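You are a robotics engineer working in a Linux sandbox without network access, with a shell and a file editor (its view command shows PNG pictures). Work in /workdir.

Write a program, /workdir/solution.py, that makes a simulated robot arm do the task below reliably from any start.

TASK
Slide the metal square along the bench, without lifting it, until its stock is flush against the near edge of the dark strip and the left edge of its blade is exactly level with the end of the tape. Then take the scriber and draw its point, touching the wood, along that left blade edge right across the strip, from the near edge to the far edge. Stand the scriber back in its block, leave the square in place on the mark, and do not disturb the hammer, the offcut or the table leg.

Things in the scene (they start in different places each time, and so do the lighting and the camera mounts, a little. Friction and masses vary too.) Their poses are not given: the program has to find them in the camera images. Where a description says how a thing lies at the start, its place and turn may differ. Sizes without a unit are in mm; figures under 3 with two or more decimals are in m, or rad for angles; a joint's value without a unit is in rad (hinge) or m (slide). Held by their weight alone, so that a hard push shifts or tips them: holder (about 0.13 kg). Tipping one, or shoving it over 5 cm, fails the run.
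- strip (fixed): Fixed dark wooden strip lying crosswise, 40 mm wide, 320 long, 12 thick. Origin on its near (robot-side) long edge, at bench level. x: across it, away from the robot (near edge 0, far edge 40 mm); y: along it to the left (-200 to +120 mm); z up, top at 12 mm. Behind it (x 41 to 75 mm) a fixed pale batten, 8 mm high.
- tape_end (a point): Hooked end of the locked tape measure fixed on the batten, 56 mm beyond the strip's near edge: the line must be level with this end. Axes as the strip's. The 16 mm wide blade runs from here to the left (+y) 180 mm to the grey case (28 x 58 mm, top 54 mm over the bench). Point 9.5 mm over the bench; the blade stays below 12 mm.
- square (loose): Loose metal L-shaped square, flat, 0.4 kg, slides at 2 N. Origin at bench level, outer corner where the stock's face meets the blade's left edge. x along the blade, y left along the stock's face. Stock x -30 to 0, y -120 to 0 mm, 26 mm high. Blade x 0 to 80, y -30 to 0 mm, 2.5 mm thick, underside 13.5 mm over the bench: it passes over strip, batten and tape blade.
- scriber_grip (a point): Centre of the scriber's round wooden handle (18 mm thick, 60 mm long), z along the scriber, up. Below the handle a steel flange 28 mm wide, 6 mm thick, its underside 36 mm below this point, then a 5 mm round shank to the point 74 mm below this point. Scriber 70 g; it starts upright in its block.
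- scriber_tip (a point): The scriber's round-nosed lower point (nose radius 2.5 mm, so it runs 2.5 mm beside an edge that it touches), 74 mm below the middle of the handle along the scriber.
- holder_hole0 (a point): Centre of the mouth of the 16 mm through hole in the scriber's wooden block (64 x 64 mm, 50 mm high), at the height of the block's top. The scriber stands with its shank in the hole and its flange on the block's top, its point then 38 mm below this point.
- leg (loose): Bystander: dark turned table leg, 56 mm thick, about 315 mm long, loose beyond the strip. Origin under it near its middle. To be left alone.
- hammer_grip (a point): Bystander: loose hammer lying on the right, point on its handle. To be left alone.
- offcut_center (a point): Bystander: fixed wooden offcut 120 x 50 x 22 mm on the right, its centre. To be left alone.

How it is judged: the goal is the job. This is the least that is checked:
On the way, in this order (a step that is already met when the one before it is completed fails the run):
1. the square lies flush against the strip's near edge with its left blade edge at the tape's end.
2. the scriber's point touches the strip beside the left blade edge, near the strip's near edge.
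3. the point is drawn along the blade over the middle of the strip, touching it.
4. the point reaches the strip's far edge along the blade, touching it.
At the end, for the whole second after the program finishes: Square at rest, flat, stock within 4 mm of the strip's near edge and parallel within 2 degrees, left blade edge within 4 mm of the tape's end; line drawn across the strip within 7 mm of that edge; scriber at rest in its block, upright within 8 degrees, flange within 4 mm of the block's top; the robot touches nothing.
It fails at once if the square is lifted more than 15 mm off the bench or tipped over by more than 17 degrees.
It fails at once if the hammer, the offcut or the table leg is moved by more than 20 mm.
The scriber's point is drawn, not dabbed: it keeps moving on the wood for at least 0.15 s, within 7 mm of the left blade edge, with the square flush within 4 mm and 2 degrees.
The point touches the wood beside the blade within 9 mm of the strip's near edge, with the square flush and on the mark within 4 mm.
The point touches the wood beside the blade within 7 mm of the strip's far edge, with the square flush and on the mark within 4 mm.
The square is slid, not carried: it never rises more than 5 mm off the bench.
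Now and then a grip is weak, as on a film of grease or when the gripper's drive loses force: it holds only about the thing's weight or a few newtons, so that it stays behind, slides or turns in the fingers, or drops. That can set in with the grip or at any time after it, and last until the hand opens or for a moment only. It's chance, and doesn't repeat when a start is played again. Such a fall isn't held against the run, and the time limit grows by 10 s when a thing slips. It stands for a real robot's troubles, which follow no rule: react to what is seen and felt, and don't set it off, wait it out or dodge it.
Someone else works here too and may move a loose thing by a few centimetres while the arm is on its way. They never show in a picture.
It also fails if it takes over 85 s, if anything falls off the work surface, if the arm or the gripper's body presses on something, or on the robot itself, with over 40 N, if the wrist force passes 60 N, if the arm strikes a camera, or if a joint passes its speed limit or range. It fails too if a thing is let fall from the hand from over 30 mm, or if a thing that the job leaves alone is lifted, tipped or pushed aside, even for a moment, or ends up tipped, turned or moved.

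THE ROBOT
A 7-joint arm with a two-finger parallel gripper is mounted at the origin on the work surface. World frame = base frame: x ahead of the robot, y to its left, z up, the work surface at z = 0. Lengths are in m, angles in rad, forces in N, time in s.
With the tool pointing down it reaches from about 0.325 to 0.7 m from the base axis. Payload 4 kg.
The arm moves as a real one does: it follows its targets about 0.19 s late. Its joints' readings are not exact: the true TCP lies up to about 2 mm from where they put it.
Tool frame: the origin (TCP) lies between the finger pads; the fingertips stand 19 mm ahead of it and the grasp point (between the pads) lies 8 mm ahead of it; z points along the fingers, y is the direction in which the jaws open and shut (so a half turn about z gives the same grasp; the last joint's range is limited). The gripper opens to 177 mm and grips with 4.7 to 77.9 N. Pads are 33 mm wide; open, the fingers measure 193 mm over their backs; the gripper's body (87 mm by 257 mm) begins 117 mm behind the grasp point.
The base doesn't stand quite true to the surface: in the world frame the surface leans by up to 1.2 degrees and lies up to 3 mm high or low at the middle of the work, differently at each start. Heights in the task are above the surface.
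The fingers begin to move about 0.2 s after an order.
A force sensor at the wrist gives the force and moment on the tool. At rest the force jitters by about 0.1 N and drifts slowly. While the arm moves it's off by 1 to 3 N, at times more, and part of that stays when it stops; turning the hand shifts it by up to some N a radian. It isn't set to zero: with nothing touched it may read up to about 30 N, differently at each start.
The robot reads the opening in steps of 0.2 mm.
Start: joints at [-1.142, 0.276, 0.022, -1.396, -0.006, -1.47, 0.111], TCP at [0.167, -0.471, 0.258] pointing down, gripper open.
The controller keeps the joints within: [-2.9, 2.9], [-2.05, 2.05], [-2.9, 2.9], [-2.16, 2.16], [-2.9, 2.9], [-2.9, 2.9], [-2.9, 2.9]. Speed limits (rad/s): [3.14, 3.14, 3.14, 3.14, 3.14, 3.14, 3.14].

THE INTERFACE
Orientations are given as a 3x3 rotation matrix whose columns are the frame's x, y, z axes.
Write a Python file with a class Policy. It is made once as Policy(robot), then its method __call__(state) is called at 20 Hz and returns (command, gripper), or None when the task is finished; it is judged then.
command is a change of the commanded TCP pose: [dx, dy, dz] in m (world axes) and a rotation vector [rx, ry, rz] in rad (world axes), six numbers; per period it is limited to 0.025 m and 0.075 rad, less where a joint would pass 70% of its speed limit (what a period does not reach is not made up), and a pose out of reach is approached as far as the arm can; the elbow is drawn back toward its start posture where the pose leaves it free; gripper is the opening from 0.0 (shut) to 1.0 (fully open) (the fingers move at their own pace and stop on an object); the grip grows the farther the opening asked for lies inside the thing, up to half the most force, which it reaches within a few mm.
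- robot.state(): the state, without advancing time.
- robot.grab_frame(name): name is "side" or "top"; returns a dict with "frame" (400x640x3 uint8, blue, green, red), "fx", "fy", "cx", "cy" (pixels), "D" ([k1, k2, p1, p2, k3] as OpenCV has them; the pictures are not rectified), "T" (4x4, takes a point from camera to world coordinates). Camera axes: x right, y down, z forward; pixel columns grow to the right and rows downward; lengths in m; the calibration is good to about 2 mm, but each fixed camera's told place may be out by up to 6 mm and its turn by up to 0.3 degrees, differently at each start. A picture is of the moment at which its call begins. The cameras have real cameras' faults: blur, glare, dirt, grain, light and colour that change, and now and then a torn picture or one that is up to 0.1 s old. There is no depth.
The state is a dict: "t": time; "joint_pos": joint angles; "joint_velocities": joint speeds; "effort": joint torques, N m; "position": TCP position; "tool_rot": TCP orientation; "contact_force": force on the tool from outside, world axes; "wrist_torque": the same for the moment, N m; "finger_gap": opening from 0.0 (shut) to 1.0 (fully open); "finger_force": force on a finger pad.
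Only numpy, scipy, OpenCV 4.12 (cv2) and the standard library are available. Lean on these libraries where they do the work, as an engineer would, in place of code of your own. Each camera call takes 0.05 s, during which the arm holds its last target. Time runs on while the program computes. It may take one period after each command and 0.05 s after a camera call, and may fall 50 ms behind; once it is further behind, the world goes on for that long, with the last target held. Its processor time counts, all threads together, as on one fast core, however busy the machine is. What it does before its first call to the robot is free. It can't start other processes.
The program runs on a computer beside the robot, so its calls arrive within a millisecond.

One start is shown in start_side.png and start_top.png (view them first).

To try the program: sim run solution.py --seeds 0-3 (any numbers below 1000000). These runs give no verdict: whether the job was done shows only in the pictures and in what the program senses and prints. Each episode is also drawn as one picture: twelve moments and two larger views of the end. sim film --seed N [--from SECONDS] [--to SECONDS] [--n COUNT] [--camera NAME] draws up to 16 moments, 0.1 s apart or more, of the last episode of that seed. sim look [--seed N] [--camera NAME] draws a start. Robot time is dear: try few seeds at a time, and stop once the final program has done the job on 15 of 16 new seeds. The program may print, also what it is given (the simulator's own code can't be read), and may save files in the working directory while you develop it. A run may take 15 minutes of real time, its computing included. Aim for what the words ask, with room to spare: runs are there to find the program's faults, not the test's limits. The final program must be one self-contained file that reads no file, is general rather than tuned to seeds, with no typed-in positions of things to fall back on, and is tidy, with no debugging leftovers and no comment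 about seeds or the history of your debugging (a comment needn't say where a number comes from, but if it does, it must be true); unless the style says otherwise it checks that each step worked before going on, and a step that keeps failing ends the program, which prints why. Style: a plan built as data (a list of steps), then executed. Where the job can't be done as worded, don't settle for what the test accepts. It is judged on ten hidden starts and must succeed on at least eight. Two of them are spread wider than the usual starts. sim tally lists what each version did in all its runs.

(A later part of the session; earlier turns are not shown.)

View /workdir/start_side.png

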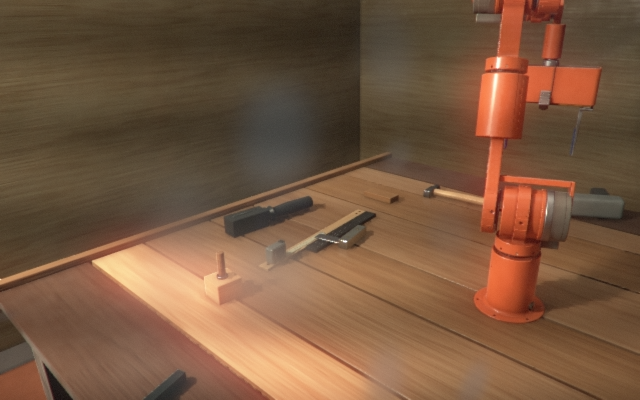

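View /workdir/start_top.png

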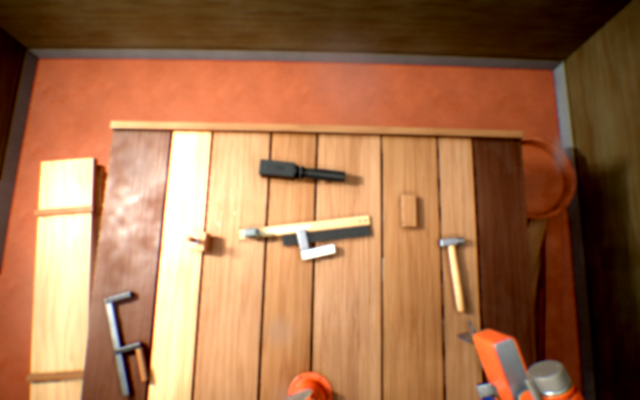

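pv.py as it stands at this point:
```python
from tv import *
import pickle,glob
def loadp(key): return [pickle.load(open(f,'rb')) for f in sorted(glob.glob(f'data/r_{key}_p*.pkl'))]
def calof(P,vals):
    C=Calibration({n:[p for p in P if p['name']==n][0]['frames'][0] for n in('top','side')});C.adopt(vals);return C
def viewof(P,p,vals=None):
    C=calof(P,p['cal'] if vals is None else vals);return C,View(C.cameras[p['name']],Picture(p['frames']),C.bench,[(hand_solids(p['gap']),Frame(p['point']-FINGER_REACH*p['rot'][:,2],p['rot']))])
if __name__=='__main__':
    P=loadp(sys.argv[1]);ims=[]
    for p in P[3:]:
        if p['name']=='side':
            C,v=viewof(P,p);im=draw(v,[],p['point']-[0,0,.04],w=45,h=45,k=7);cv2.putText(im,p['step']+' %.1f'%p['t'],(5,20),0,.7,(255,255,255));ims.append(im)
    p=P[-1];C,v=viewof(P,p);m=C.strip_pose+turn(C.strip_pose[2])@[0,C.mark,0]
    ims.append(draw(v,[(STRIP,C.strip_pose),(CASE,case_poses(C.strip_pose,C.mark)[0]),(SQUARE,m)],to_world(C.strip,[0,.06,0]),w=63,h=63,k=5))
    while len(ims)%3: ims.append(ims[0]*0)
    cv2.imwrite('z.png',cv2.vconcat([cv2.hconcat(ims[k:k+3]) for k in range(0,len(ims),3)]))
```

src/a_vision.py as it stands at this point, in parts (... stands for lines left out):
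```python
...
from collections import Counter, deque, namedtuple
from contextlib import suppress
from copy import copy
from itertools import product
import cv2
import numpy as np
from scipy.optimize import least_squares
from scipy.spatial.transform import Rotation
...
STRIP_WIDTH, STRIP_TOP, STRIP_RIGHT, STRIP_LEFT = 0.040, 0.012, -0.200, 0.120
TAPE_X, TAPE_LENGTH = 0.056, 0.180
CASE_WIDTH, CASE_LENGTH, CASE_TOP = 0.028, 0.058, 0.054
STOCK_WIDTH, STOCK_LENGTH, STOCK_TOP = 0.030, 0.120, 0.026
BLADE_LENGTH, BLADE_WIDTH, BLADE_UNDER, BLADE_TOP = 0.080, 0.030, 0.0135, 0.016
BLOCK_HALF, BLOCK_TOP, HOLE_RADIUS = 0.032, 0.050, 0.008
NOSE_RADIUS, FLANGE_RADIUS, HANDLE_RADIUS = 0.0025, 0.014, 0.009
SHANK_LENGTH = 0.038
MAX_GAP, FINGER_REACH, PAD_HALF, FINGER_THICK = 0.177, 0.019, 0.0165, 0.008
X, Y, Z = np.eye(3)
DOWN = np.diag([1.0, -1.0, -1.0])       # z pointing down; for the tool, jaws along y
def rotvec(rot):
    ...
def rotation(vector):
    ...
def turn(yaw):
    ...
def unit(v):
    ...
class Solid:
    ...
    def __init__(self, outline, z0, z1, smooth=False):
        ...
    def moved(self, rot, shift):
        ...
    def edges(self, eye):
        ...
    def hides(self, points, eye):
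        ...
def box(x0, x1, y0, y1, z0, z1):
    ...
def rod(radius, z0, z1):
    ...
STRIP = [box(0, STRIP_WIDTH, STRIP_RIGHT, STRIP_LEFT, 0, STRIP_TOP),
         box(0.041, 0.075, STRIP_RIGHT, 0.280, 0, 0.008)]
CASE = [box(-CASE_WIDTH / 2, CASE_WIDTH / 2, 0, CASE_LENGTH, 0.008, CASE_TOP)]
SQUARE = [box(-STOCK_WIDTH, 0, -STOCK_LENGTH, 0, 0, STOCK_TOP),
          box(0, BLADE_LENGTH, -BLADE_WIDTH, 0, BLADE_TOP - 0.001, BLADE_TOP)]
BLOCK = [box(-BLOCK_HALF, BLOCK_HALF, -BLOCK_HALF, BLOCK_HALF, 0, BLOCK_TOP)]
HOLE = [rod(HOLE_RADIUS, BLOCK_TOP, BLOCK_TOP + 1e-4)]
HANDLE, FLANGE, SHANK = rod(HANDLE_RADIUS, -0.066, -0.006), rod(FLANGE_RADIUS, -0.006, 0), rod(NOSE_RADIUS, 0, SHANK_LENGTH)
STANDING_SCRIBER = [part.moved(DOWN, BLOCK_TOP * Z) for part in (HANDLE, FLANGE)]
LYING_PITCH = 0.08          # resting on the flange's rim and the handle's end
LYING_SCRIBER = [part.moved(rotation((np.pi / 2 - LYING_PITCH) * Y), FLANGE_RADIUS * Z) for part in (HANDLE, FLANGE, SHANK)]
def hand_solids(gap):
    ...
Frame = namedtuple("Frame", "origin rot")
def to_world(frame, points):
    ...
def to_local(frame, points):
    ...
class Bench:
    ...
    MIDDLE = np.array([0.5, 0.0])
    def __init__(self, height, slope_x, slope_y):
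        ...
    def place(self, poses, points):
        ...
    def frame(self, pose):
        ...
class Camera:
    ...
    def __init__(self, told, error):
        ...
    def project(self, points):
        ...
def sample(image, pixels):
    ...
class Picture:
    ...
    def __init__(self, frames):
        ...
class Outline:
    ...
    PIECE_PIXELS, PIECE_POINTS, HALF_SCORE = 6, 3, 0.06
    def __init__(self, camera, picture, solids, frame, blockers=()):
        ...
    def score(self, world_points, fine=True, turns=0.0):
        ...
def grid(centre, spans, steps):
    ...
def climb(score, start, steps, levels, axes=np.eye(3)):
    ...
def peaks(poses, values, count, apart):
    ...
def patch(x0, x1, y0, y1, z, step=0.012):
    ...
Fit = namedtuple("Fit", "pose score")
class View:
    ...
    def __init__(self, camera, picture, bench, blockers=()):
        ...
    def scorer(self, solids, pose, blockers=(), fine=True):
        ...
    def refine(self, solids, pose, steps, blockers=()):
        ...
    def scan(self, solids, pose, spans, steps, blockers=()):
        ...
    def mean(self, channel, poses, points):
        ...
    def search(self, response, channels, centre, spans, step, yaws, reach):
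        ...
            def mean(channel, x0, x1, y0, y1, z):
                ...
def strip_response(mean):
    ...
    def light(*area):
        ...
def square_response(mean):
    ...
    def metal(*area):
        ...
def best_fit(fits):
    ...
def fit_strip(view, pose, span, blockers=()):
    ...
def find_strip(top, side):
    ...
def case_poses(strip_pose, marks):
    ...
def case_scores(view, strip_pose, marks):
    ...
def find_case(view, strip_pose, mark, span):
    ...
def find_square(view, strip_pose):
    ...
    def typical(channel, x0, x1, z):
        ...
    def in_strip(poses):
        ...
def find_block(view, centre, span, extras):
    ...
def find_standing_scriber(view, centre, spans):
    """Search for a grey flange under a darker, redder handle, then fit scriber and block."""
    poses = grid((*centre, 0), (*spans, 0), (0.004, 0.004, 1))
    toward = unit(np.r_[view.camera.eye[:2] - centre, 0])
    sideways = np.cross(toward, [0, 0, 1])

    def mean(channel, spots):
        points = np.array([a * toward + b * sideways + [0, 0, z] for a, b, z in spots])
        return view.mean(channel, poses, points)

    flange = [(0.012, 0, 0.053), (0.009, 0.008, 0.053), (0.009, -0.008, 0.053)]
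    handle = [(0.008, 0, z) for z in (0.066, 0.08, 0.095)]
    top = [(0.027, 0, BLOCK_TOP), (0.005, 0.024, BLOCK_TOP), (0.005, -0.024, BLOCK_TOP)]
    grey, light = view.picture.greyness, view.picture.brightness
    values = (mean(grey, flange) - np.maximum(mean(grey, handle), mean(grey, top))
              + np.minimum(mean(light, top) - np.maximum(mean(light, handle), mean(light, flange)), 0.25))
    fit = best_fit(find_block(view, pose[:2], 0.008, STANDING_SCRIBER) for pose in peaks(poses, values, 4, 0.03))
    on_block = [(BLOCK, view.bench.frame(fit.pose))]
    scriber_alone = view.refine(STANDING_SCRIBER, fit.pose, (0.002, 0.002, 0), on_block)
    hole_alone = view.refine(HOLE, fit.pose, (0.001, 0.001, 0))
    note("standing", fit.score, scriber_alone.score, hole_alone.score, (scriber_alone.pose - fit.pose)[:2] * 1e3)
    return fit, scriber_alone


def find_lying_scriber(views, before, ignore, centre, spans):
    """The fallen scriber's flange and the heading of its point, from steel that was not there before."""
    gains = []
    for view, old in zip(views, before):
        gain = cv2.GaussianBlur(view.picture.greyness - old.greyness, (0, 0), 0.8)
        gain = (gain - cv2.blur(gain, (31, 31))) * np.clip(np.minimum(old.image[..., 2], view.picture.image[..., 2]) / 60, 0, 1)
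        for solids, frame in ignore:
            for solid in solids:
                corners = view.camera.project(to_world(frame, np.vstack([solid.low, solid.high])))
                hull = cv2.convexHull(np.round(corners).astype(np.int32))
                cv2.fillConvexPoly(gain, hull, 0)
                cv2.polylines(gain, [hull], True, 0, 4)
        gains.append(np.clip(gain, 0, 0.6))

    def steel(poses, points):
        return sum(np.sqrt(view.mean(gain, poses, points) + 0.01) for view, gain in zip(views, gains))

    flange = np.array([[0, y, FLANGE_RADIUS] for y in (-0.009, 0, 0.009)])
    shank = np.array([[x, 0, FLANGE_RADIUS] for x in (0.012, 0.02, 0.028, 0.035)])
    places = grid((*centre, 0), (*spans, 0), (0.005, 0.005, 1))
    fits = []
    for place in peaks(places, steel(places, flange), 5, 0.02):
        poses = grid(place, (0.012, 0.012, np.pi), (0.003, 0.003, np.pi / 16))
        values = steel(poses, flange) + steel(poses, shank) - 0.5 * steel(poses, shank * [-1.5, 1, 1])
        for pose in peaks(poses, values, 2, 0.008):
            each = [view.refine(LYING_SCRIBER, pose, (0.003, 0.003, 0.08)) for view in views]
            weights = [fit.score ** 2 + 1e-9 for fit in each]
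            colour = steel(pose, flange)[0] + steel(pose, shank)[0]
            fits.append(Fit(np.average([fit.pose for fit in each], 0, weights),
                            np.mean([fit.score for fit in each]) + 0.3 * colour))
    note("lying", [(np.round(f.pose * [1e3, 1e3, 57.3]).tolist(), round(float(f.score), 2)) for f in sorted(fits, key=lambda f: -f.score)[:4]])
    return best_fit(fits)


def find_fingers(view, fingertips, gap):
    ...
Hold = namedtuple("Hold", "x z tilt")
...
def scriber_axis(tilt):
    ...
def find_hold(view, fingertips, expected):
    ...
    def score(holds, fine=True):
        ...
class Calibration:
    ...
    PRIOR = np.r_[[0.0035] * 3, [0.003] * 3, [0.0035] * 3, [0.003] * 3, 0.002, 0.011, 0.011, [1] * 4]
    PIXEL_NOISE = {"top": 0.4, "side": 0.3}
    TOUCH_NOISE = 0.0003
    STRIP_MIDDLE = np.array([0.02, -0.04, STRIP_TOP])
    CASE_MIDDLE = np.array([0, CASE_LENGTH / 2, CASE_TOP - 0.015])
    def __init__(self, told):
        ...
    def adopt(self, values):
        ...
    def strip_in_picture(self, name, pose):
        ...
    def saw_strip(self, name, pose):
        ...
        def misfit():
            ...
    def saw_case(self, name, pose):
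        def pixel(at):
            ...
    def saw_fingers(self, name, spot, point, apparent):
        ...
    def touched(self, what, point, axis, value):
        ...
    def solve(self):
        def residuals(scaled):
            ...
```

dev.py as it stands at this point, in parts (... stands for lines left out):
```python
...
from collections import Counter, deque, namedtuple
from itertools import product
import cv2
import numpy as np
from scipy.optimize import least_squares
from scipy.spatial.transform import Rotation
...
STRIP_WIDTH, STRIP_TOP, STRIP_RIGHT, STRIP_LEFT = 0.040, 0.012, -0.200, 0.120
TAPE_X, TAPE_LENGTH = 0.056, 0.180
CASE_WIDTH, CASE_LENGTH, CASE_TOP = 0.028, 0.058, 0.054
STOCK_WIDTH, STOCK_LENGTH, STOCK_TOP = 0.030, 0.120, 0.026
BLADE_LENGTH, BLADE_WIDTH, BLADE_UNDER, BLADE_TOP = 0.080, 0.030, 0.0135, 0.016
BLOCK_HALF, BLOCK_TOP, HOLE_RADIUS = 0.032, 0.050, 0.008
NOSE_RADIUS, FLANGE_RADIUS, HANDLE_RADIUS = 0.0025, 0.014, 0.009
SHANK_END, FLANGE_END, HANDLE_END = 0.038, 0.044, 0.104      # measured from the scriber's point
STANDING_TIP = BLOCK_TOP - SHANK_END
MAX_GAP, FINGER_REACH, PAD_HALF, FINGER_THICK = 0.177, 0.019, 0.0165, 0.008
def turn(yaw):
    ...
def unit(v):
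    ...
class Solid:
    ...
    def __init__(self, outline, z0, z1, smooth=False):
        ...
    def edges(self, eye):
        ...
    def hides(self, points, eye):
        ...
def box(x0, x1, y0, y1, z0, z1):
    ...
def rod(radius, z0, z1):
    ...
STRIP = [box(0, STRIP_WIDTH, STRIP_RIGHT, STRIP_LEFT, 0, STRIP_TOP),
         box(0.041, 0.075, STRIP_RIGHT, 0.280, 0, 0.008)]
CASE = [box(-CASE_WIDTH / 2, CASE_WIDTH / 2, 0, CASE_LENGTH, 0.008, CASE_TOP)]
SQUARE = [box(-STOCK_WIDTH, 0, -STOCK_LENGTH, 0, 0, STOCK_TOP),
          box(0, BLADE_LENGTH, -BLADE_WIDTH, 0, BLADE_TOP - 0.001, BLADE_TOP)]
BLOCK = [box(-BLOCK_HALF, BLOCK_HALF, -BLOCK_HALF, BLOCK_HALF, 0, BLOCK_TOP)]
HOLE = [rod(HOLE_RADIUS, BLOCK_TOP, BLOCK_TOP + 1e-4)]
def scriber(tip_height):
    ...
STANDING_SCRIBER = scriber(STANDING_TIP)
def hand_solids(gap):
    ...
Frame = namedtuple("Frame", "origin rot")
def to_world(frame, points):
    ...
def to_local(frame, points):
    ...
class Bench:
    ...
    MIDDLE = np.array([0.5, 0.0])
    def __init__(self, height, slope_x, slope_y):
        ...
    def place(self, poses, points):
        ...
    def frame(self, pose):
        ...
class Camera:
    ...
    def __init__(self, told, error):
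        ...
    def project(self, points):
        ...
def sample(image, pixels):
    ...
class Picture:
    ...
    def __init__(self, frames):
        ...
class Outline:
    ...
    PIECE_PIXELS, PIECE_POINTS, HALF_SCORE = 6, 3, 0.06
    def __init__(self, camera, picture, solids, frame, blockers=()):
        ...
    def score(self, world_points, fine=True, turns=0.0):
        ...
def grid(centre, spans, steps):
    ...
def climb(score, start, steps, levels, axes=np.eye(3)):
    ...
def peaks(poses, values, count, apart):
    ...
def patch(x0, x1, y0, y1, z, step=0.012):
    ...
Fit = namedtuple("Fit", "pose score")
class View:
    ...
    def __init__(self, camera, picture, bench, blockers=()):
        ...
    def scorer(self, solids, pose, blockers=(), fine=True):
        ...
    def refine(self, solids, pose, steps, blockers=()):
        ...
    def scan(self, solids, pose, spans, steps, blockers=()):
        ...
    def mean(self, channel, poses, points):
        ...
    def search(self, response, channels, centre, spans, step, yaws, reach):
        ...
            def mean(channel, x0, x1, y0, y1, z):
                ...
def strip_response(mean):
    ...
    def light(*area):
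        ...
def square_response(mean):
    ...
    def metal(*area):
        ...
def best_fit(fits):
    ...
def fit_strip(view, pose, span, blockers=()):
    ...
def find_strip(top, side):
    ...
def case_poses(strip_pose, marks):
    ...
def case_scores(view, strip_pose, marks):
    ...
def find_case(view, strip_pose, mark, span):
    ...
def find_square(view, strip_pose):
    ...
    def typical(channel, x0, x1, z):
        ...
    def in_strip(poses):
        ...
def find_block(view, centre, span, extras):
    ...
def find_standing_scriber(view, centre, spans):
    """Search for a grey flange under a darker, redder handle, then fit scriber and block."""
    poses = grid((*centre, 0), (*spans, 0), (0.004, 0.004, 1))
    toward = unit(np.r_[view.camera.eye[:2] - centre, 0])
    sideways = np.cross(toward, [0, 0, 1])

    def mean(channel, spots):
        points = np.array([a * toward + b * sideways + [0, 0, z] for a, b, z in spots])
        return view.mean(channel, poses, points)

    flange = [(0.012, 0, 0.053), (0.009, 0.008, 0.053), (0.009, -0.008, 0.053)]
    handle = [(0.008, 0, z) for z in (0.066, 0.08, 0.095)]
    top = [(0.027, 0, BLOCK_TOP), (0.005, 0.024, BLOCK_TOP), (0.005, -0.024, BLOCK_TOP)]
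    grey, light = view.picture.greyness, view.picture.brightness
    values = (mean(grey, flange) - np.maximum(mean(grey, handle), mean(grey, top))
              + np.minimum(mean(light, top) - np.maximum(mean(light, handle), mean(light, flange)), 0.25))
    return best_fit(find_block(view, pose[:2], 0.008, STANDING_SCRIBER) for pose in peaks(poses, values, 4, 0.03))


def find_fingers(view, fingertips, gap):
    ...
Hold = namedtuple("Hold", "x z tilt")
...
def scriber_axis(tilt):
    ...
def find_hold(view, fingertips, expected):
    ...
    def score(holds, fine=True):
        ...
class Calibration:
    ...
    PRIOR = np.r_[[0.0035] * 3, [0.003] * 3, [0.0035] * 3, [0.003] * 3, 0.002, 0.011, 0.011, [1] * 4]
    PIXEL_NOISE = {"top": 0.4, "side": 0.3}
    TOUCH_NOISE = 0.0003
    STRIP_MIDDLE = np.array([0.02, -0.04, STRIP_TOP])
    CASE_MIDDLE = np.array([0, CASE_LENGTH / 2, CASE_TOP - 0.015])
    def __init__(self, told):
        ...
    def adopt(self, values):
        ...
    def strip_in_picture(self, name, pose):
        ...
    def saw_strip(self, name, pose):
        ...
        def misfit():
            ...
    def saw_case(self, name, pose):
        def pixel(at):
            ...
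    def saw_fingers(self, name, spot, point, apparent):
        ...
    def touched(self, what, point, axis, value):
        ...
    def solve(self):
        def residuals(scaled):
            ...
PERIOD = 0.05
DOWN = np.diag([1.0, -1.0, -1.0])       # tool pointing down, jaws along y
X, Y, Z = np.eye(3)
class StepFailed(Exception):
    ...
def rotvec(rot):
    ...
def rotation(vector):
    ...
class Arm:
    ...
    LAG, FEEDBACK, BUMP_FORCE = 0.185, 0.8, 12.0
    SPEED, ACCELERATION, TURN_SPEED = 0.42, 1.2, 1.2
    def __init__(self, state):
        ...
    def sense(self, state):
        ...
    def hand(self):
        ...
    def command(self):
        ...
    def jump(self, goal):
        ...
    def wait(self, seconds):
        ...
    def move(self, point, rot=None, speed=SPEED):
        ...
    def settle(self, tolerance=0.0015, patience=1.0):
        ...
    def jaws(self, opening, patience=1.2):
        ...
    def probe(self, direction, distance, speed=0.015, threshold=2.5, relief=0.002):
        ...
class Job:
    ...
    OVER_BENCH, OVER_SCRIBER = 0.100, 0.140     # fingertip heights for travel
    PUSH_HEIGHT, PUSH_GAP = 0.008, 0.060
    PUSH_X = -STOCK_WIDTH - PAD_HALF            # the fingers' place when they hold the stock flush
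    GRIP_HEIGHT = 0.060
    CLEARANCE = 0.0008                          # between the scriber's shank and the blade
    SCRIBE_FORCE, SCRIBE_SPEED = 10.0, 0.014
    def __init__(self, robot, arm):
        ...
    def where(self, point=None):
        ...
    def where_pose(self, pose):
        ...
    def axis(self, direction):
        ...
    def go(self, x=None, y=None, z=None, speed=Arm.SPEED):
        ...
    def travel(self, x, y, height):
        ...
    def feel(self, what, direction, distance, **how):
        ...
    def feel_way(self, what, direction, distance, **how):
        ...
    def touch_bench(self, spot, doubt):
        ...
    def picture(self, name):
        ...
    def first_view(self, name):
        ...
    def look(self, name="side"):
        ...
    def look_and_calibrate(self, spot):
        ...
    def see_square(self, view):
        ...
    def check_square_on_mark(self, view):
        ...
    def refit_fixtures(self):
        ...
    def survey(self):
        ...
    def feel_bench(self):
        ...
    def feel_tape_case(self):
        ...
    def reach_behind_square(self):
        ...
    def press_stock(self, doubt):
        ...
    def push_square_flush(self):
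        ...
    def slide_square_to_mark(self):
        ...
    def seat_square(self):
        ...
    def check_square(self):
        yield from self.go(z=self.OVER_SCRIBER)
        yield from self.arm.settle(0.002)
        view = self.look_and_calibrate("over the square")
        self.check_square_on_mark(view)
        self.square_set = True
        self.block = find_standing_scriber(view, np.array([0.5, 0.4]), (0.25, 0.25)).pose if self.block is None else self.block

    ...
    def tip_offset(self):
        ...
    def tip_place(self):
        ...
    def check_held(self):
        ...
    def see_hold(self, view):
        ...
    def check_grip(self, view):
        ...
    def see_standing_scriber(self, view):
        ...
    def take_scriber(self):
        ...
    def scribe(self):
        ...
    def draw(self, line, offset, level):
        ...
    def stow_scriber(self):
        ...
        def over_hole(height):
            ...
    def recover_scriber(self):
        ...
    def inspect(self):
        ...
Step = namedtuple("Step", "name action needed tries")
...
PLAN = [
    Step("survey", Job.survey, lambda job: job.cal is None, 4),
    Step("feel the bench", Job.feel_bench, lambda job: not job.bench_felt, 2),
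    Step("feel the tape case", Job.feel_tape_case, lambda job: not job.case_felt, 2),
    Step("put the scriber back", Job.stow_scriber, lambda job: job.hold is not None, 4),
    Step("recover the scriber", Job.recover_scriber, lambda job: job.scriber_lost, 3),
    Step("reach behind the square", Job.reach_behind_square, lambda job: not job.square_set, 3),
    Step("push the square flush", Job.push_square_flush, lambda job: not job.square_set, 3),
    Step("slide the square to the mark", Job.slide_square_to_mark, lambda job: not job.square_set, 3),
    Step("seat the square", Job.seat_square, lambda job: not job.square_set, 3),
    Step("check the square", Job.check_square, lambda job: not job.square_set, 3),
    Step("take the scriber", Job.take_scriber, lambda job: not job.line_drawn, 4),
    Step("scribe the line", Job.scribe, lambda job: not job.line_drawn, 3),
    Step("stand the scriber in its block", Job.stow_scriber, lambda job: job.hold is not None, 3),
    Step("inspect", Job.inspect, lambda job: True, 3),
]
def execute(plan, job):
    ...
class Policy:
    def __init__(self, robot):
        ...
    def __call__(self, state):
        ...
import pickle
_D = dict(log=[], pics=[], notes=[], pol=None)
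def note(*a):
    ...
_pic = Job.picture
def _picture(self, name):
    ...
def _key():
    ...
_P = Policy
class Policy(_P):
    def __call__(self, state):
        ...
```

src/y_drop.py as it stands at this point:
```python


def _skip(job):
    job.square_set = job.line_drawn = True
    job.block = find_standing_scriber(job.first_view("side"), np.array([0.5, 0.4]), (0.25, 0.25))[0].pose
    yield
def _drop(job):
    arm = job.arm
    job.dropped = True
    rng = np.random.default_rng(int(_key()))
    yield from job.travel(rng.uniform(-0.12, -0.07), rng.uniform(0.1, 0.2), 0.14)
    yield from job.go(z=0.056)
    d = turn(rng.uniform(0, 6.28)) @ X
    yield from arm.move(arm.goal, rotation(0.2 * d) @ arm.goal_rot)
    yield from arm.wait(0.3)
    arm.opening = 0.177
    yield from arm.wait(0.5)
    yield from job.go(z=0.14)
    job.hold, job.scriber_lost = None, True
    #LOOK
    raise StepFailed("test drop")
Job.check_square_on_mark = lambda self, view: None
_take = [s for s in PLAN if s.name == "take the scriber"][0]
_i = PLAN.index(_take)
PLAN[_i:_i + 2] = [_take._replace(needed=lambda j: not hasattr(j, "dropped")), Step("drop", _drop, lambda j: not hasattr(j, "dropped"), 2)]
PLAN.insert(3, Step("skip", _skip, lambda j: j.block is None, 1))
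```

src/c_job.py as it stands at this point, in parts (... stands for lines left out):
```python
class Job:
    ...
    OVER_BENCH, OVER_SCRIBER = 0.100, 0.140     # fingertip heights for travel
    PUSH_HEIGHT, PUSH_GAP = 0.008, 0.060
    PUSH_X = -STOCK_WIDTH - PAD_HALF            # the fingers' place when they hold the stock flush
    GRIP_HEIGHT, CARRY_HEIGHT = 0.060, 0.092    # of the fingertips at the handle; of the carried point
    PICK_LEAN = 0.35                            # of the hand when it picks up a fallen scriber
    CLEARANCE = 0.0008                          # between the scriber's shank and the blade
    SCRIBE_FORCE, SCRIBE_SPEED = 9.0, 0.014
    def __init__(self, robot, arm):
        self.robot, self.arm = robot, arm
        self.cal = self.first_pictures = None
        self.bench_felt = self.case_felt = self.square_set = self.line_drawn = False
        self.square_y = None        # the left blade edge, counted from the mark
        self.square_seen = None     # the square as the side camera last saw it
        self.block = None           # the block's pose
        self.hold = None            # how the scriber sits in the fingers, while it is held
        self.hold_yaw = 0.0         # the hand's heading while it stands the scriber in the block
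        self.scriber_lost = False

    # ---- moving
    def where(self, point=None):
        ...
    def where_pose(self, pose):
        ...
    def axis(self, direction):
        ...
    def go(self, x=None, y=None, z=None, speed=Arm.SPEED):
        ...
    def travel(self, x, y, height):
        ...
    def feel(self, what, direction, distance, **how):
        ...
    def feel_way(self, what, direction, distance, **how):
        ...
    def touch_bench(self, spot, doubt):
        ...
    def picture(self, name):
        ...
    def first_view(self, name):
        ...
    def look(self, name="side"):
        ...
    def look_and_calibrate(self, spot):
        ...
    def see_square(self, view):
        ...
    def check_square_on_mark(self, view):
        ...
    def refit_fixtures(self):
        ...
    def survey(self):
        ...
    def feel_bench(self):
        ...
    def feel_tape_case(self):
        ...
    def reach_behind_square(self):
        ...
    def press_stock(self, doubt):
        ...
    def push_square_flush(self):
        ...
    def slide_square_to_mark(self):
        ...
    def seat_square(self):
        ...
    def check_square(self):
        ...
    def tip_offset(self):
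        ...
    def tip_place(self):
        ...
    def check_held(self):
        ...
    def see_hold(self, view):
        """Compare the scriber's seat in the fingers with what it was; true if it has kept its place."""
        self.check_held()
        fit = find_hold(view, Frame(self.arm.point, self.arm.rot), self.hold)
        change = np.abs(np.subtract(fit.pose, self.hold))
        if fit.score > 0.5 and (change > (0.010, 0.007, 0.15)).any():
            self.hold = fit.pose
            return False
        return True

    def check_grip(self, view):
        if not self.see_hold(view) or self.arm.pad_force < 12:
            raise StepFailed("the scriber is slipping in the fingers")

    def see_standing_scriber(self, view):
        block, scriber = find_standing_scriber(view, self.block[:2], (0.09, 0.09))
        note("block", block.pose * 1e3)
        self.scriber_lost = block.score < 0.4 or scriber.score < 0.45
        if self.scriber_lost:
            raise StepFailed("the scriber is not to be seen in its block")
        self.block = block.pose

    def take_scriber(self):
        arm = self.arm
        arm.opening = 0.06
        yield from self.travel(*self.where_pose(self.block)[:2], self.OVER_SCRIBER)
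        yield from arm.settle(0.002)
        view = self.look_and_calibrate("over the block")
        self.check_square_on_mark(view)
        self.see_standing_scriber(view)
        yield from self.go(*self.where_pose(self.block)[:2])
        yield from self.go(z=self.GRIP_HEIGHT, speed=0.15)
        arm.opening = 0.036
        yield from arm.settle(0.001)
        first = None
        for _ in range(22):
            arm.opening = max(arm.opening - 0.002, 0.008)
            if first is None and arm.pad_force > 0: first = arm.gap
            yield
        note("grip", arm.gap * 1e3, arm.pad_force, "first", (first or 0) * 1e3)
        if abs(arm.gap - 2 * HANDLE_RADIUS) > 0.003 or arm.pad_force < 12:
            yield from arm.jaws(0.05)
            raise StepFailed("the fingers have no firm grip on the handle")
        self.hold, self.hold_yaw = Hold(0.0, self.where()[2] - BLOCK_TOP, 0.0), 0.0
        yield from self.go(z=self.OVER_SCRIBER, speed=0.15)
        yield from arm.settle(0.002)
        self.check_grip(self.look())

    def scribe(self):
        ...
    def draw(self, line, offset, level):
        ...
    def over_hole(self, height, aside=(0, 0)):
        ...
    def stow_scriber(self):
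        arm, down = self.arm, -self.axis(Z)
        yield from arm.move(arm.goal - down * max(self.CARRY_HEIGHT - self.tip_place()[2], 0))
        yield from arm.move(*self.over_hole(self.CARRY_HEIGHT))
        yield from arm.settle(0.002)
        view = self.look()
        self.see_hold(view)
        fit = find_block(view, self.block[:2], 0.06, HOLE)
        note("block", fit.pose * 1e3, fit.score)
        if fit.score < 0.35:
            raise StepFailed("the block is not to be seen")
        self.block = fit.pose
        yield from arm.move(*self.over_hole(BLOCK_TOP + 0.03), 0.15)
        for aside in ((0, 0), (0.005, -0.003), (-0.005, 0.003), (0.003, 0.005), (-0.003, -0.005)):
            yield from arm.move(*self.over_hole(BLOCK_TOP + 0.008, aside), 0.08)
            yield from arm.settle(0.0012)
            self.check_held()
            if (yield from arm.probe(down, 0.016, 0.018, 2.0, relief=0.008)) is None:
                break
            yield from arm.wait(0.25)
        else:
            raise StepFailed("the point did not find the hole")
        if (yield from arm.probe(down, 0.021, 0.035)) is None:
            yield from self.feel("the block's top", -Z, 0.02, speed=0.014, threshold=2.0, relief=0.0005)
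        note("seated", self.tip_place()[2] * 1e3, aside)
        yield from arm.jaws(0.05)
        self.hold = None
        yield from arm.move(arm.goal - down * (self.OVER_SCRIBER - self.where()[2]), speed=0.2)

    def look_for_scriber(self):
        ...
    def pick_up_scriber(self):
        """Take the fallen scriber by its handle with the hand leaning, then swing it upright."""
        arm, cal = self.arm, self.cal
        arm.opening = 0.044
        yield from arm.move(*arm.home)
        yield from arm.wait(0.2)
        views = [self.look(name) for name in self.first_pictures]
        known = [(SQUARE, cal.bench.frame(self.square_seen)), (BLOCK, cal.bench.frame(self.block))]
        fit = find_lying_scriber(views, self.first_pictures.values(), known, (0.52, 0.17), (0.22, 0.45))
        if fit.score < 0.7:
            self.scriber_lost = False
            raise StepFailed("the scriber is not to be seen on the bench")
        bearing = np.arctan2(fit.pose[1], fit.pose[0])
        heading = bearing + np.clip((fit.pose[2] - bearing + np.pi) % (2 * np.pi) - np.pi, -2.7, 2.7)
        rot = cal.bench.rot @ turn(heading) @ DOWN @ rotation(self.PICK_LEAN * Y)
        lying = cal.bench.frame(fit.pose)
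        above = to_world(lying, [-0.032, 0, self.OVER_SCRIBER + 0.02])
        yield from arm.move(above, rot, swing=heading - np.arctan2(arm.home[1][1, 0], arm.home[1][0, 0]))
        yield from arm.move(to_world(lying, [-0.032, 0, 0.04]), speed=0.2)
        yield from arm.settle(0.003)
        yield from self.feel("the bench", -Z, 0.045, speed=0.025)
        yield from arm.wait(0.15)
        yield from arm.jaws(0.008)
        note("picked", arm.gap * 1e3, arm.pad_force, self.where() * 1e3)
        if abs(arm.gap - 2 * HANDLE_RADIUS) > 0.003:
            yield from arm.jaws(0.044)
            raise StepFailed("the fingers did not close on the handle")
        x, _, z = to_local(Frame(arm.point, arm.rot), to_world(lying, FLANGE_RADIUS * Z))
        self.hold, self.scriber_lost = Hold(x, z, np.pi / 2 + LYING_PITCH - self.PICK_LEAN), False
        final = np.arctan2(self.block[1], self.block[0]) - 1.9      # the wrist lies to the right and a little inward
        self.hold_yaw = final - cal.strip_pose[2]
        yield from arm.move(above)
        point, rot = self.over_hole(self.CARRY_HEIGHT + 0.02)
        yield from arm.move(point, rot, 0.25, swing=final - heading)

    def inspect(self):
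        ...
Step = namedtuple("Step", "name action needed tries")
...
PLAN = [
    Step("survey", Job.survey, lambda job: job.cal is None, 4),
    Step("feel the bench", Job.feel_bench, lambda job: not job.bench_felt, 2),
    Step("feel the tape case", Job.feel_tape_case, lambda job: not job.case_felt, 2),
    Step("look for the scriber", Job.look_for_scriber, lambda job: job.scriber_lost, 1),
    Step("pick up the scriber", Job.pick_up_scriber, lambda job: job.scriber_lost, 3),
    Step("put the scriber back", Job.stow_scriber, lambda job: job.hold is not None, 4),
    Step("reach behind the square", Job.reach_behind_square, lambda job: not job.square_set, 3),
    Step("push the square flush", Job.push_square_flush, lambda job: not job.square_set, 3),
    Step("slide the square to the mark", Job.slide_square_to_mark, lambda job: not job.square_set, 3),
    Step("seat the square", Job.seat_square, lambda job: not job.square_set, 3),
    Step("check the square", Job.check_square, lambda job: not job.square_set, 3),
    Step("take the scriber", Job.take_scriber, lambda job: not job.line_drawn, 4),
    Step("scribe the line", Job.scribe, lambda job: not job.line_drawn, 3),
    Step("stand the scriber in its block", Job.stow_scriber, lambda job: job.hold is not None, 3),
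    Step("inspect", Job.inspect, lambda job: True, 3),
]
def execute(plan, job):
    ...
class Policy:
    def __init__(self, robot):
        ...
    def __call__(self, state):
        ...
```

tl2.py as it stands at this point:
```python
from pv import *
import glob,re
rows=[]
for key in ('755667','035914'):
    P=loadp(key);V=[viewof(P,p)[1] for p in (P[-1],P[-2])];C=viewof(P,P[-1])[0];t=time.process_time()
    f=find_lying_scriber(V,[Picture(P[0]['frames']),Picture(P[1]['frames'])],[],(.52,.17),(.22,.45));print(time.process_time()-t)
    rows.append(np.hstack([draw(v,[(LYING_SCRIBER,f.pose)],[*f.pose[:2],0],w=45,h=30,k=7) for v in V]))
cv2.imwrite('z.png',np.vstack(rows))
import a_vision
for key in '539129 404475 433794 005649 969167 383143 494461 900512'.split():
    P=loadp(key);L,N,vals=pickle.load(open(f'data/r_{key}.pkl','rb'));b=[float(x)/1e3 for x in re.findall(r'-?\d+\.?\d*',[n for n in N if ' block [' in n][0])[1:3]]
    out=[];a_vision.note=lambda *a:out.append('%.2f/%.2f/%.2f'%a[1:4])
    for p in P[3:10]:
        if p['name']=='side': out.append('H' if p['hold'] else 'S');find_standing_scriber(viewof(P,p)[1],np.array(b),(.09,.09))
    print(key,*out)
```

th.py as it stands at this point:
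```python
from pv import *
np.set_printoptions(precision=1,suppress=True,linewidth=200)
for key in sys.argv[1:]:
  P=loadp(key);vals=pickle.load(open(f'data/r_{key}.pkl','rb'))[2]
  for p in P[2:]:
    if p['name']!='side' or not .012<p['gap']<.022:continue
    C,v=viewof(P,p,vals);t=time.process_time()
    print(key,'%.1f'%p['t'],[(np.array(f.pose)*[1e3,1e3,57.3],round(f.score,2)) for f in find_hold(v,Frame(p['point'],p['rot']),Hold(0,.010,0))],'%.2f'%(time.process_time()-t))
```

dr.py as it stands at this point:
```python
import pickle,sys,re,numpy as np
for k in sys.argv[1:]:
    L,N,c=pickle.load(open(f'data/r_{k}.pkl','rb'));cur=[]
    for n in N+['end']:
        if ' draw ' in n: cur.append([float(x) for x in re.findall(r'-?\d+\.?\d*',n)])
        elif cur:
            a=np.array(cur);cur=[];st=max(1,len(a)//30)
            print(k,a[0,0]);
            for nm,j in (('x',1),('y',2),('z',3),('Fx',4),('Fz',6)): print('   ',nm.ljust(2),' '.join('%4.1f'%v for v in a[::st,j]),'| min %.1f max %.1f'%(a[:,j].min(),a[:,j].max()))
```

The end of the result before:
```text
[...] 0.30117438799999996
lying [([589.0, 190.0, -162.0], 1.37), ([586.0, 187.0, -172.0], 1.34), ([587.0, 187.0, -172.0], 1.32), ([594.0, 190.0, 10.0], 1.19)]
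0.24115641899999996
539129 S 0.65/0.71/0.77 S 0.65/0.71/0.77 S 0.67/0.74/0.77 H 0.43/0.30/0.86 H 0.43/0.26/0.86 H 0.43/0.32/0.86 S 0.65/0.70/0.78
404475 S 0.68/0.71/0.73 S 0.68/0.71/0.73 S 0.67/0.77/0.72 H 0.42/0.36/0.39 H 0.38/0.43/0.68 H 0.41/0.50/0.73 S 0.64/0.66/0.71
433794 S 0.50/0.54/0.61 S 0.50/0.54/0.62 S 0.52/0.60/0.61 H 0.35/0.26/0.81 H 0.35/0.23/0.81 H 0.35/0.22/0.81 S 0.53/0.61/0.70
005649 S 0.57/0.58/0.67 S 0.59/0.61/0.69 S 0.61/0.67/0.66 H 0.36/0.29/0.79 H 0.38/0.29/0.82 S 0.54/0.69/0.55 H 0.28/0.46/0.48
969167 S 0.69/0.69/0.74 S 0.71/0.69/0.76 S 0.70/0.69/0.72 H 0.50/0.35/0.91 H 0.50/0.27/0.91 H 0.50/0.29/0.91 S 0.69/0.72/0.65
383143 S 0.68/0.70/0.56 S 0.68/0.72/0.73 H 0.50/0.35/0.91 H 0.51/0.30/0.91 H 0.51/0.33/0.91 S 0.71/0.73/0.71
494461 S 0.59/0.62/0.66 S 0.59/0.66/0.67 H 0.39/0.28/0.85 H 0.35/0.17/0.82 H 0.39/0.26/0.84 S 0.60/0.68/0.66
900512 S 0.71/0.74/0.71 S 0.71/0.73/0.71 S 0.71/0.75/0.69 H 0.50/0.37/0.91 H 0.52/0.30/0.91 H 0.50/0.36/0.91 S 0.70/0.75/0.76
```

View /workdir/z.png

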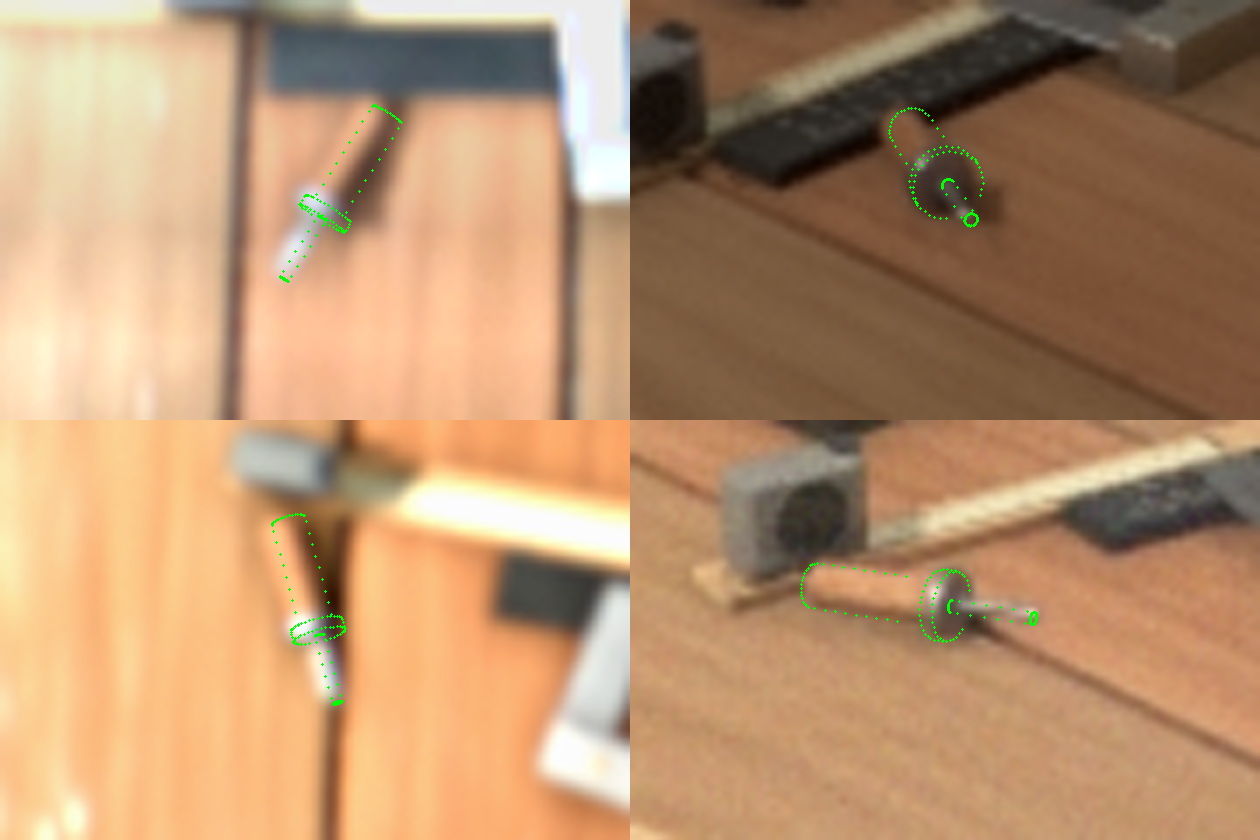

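```bash
cd /workdir; python3 - <<'E'
def rep(a,b):
    global s
    assert a in s,a
    s=s.replace(a,b)
def between(a,b,new):
    global s
    i=s.index(a);j=s.index(b,i);s=s[:i]+new+s[j:]
s=open('src/a_vision.py').read()
between("    fit = best_fit(find_block(view, pose[:2], 0.008","def find_lying",'''    return best_fit(find_block(view, pose[:2], 0.008, STANDING_SCRIBER) for pose in peaks(poses, values, 4, 0.03))


''')
open('src/a_vision.py','w').write(s)
s=open('src/c_job.py').read()
rep("(0.25, 0.25))[0].pose","(0.25, 0.25)).pose")
between("        block, scriber = find_standing","    def take_scriber",'''        standing = find_standing_scriber(view, self.block[:2], (0.09, 0.09))
        empty = best_fit(find_block(view, pose[:2], 0.008, HOLE) for pose in (standing.pose, self.block))
        note("block", standing.pose * 1e3, standing.score, empty.score)
        self.scriber_lost = standing.score < max(0.35, 0.82 * empty.score)
        if self.scriber_lost:
            raise StepFailed("the scriber is not to be seen in its block")
        self.block = standing.pose

''')
between("        change = np.abs(np.subtract","    def check_grip",'''        change = np.abs(np.subtract(fit.pose, self.hold))
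        if fit.score > 0.5 and (not self.hold_kept or (change > (0.010, 0.007, 0.15)).any()):
            self.hold, self.hold_kept = fit.pose, False

''')
rep('''"""Compare the scriber's seat in the fingers with what it was; true if it has kept its place."""''','''"""Take the scriber's seat in the fingers from the picture, unless it has kept its place."""''')
rep("        if not self.see_hold(view) or self.arm.pad_force < 12:","        self.see_hold(view)\n        if not self.hold_kept or self.arm.pad_force < 12:")
rep("        self.scriber_lost = False\n\n    # ---- moving","        self.hold_kept = False      # it still sits as it did when it was taken from the block\n        self.scriber_lost = False\n\n    # ---- moving")
rep("self.hold, self.hold_yaw = Hold(0.0, self.where()[2] - BLOCK_TOP, 0.0), 0.0","self.hold, self.hold_yaw, self.hold_kept = Hold(0.0, self.where()[2] - BLOCK_TOP, 0.0), 0.0, True")
rep("self.hold, self.scriber_lost = Hold(x, z, np.pi / 2 + LYING_PITCH - self.PICK_LEAN), False","self.hold = Hold(x, z, np.pi / 2 + LYING_PITCH - self.PICK_LEAN)\n        self.hold_kept = self.scriber_lost = False")
open('src/c_job.py','w').write(s)
E
sed -i 's/(0.25, 0.25))\[0\].pose/(0.25, 0.25)).pose/' src/y_drop.py
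cat > tl3.py <<'E'
from pv import *
import re
for key in '539129 404475 433794 005649 969167 383143 494461 900512'.split():
    P=loadp(key);L,N,vals=pickle.load(open(f'data/r_{key}.pkl','rb'));b=np.array([float(x)/1e3 for x in re.findall(r'-?\d+\.?\d*',[n for n in N if ' block [' in n][0])[1:3]]);out=[]
    for p in P[3:12]:
        if p['name']=='side':
            v=viewof(P,p)[1];s=find_standing_scriber(v,b,(.09,.09));e=best_fit(find_block(v,q[:2],.008,HOLE) for q in (s.pose,b));out.append(('H' if p['hold'] else 'S')+'%.2f'%(s.score/e.score))
    print(key,*out)
E
python3 tl3.py
cat src/a_vision.py src/b_arm.py src/c_job.py src/y_drop.py src/z_dev.py > devdrop.py; sim run devdrop.py --seeds 20-21
```

```text
539129 S1.06 S1.07 S1.11 H0.65 H0.66 H0.66 S1.06 S1.06 S1.07
404475 S1.11 S1.11 S1.09 H0.61 H0.54 H0.61 S1.06
433794 S1.11 S1.12 S1.19 H0.63 H0.63 H0.62 S1.13 H0.64 H0.62
005649 S1.13 S1.10 S1.18 H0.65 H0.67 S0.97 H0.51 H0.71 S1.07
969167 S1.10 S1.10 S1.11 H0.67 H0.67 H0.66 S1.12 H0.66 H0.67
383143 S1.14 S1.11 H0.69 H0.70 H0.70 S1.06 H0.68 H0.69
494461 S1.08 S1.10 H0.65 H0.62 H0.65 S1.13 H0.65 H0.65
900512 S1.11 S1.11 S1.12 H0.68 H0.70 H0.69 S1.08 H0.68 H0.70
seed 20: ran (48.51 s, 0.96 s of it while the program computed)
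  peaks (forces smoothed over 0.04 s; joint_speed as a share of its limit): {'wrist_N': 13.95, 'joint_speed': 0.66}
  printed:
      0.0 == survey
      0.3 survey [593.6   42.85  12.98] -63.57
      0.3 == feel the bench
    key 755667
      4.7 bench -0.26
      7.2 bench 2.22
      7.2 == feel the tape case
      9.4 case x -0.32
     12.9 case y 2.02 0.47
     13.2 == skip
     13.3 == take the scriber
     16.4 fingers [ 1.75 -0.    0.  ] 0.77
     16.4 block [ 401.44  443.81 1231.11] 0.71 0.67
     19.5 grip 17.23 38.95 first 21.15
     20.6 hold [ 5.    9.39 -1.15] 0.76 [ 5.    9.39 -0.86] 0.76
     20.6 == drop
    24.1 s, drop: test drop
     24.1 == look for the scriber
     24.9 block [ 402.16  443.34 1191.75] 0.50 0.75
     24.9 == pick up the scriber
     27.6 lying [([532.0, 134.0, 148.0], 1.31), ([532.0, 134.0, 148.0], 1.31), ([533.0, 134.0, 154.0], 1.28), ([528.0, 135.0, 169.0], 1.23)]
     34.7 picked 17.39 38.94 [-32.92  72.24   5.72]
     39.1 == put the scriber back
     40.8 resync [-2.19 15.16  3.62]
     41.7 hold [32.2   5.05 74.97] 0.67 [32.2   4.89 74.97] 0.67
     41.7 block [ 401.79  443.11 1218.41] 0.76
     45.5 seated 14.29 (0, 0)
     46.4 == inspect
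     46.8 block [ 402.2   443.07 1248.41] 0.68 0.68
    done after 47.1 s
seed 21: ran (70.88 s, 1.88 s of it while the program computed)
  peaks (forces smoothed over 0.04 s; joint_speed as a share of its limit): {'wrist_N': 10.9, 'joint_speed': 0.7}
  printed:
      0.0 == survey
      0.3 survey [ 583.7   -22.07 -169.98] 36.62
      0.3 == feel the bench
    key 035914
      4.4 bench 6.20
      7.0 bench 0.84
      7.0 == feel the tape case
      9.7 case x 0.31
     12.4 case y -10.17 0.47
     12.7 == skip
     12.8 == take the scriber
     15.2 fingers [ 6.65 -1.75 -0.  ] 0.75
     15.2 block [438.39 439.6  246.35] 0.65 0.58
     18.3 grip 17.23 38.94 first 23.18
     19.4 hold [-6.25  3.65  2.01] 0.84 [-6.25  3.65  2.15] 0.84
     19.4 == drop
    22.9 s, drop: test drop
     22.9 == look for the scriber
     23.7 block [440.19 439.32 289.37] 0.48 0.70
     23.7 == pick up the scriber
     26.5 lying [([590.0, 183.0, -161.0], 1.37), ([590.0, 183.0, -161.0], 1.37), ([591.0, 180.0, -168.0], 1.32), ([588.0, 189.0, -149.0], 1.25)]
     31.0 resync [ 0.93  5.1  -2.91]
     33.1 picked 8.62 0.00 [  2.18 221.47  27.74]
    33.6 s, pick up the scriber: the fingers did not close on the handle
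     33.6 == look for the scriber
     34.7 block [440.28 439.41 293.33] 0.47 0.70
     34.7 == pick up the scriber
     37.6 lying [([590.0, 183.0, -161.0], 1.36), ([590.0, 183.0, -161.0], 1.36), ([588.0, 183.0, -172.0], 1.3), ([591.0, 184.0, -174.0], 1.25)]
     43.4 picked 8.62 0.00 [  3.72 218.87  31.07]
    43.9 s, pick up the scriber: the fingers did not close on the handle
     43.9 == look for the scriber
     45.0 block [440.38 439.31 293.02] 0.47 0.70
     45.0 == pick up the scriber
     47.9 lying [([588.0, 185.0, -164.0], 1.32), ([589.0, 182.0, -165.0], 1.31), ([588.0, 182.0, -172.0], 1.3), ([589.0, 190.0, -149.0], 1.23)]
     56.2 picked 17.23 38.94 [ -0.05 218.3    8.34]
     61.0 == put the scriber back
     62.7 resync [11.87 41.06 25.76]
     64.0 hold [29.22  3.31 76.83] 0.63 [29.22  3.39 77.11] 0.63
     64.0 block [440.47 439.19 292.38] 0.69
     67.8 seated 15.67 (0, 0)
     68.7 == inspect
     69.1 block [441.06 437.87 279.05] 0.62 0.61
    done after 69.5 s
seed 20 drawn, picture: /workdir/pics/film_33_20.png
seed 21 drawn, picture: /workdir/pics/film_33_21.png
2 run
```

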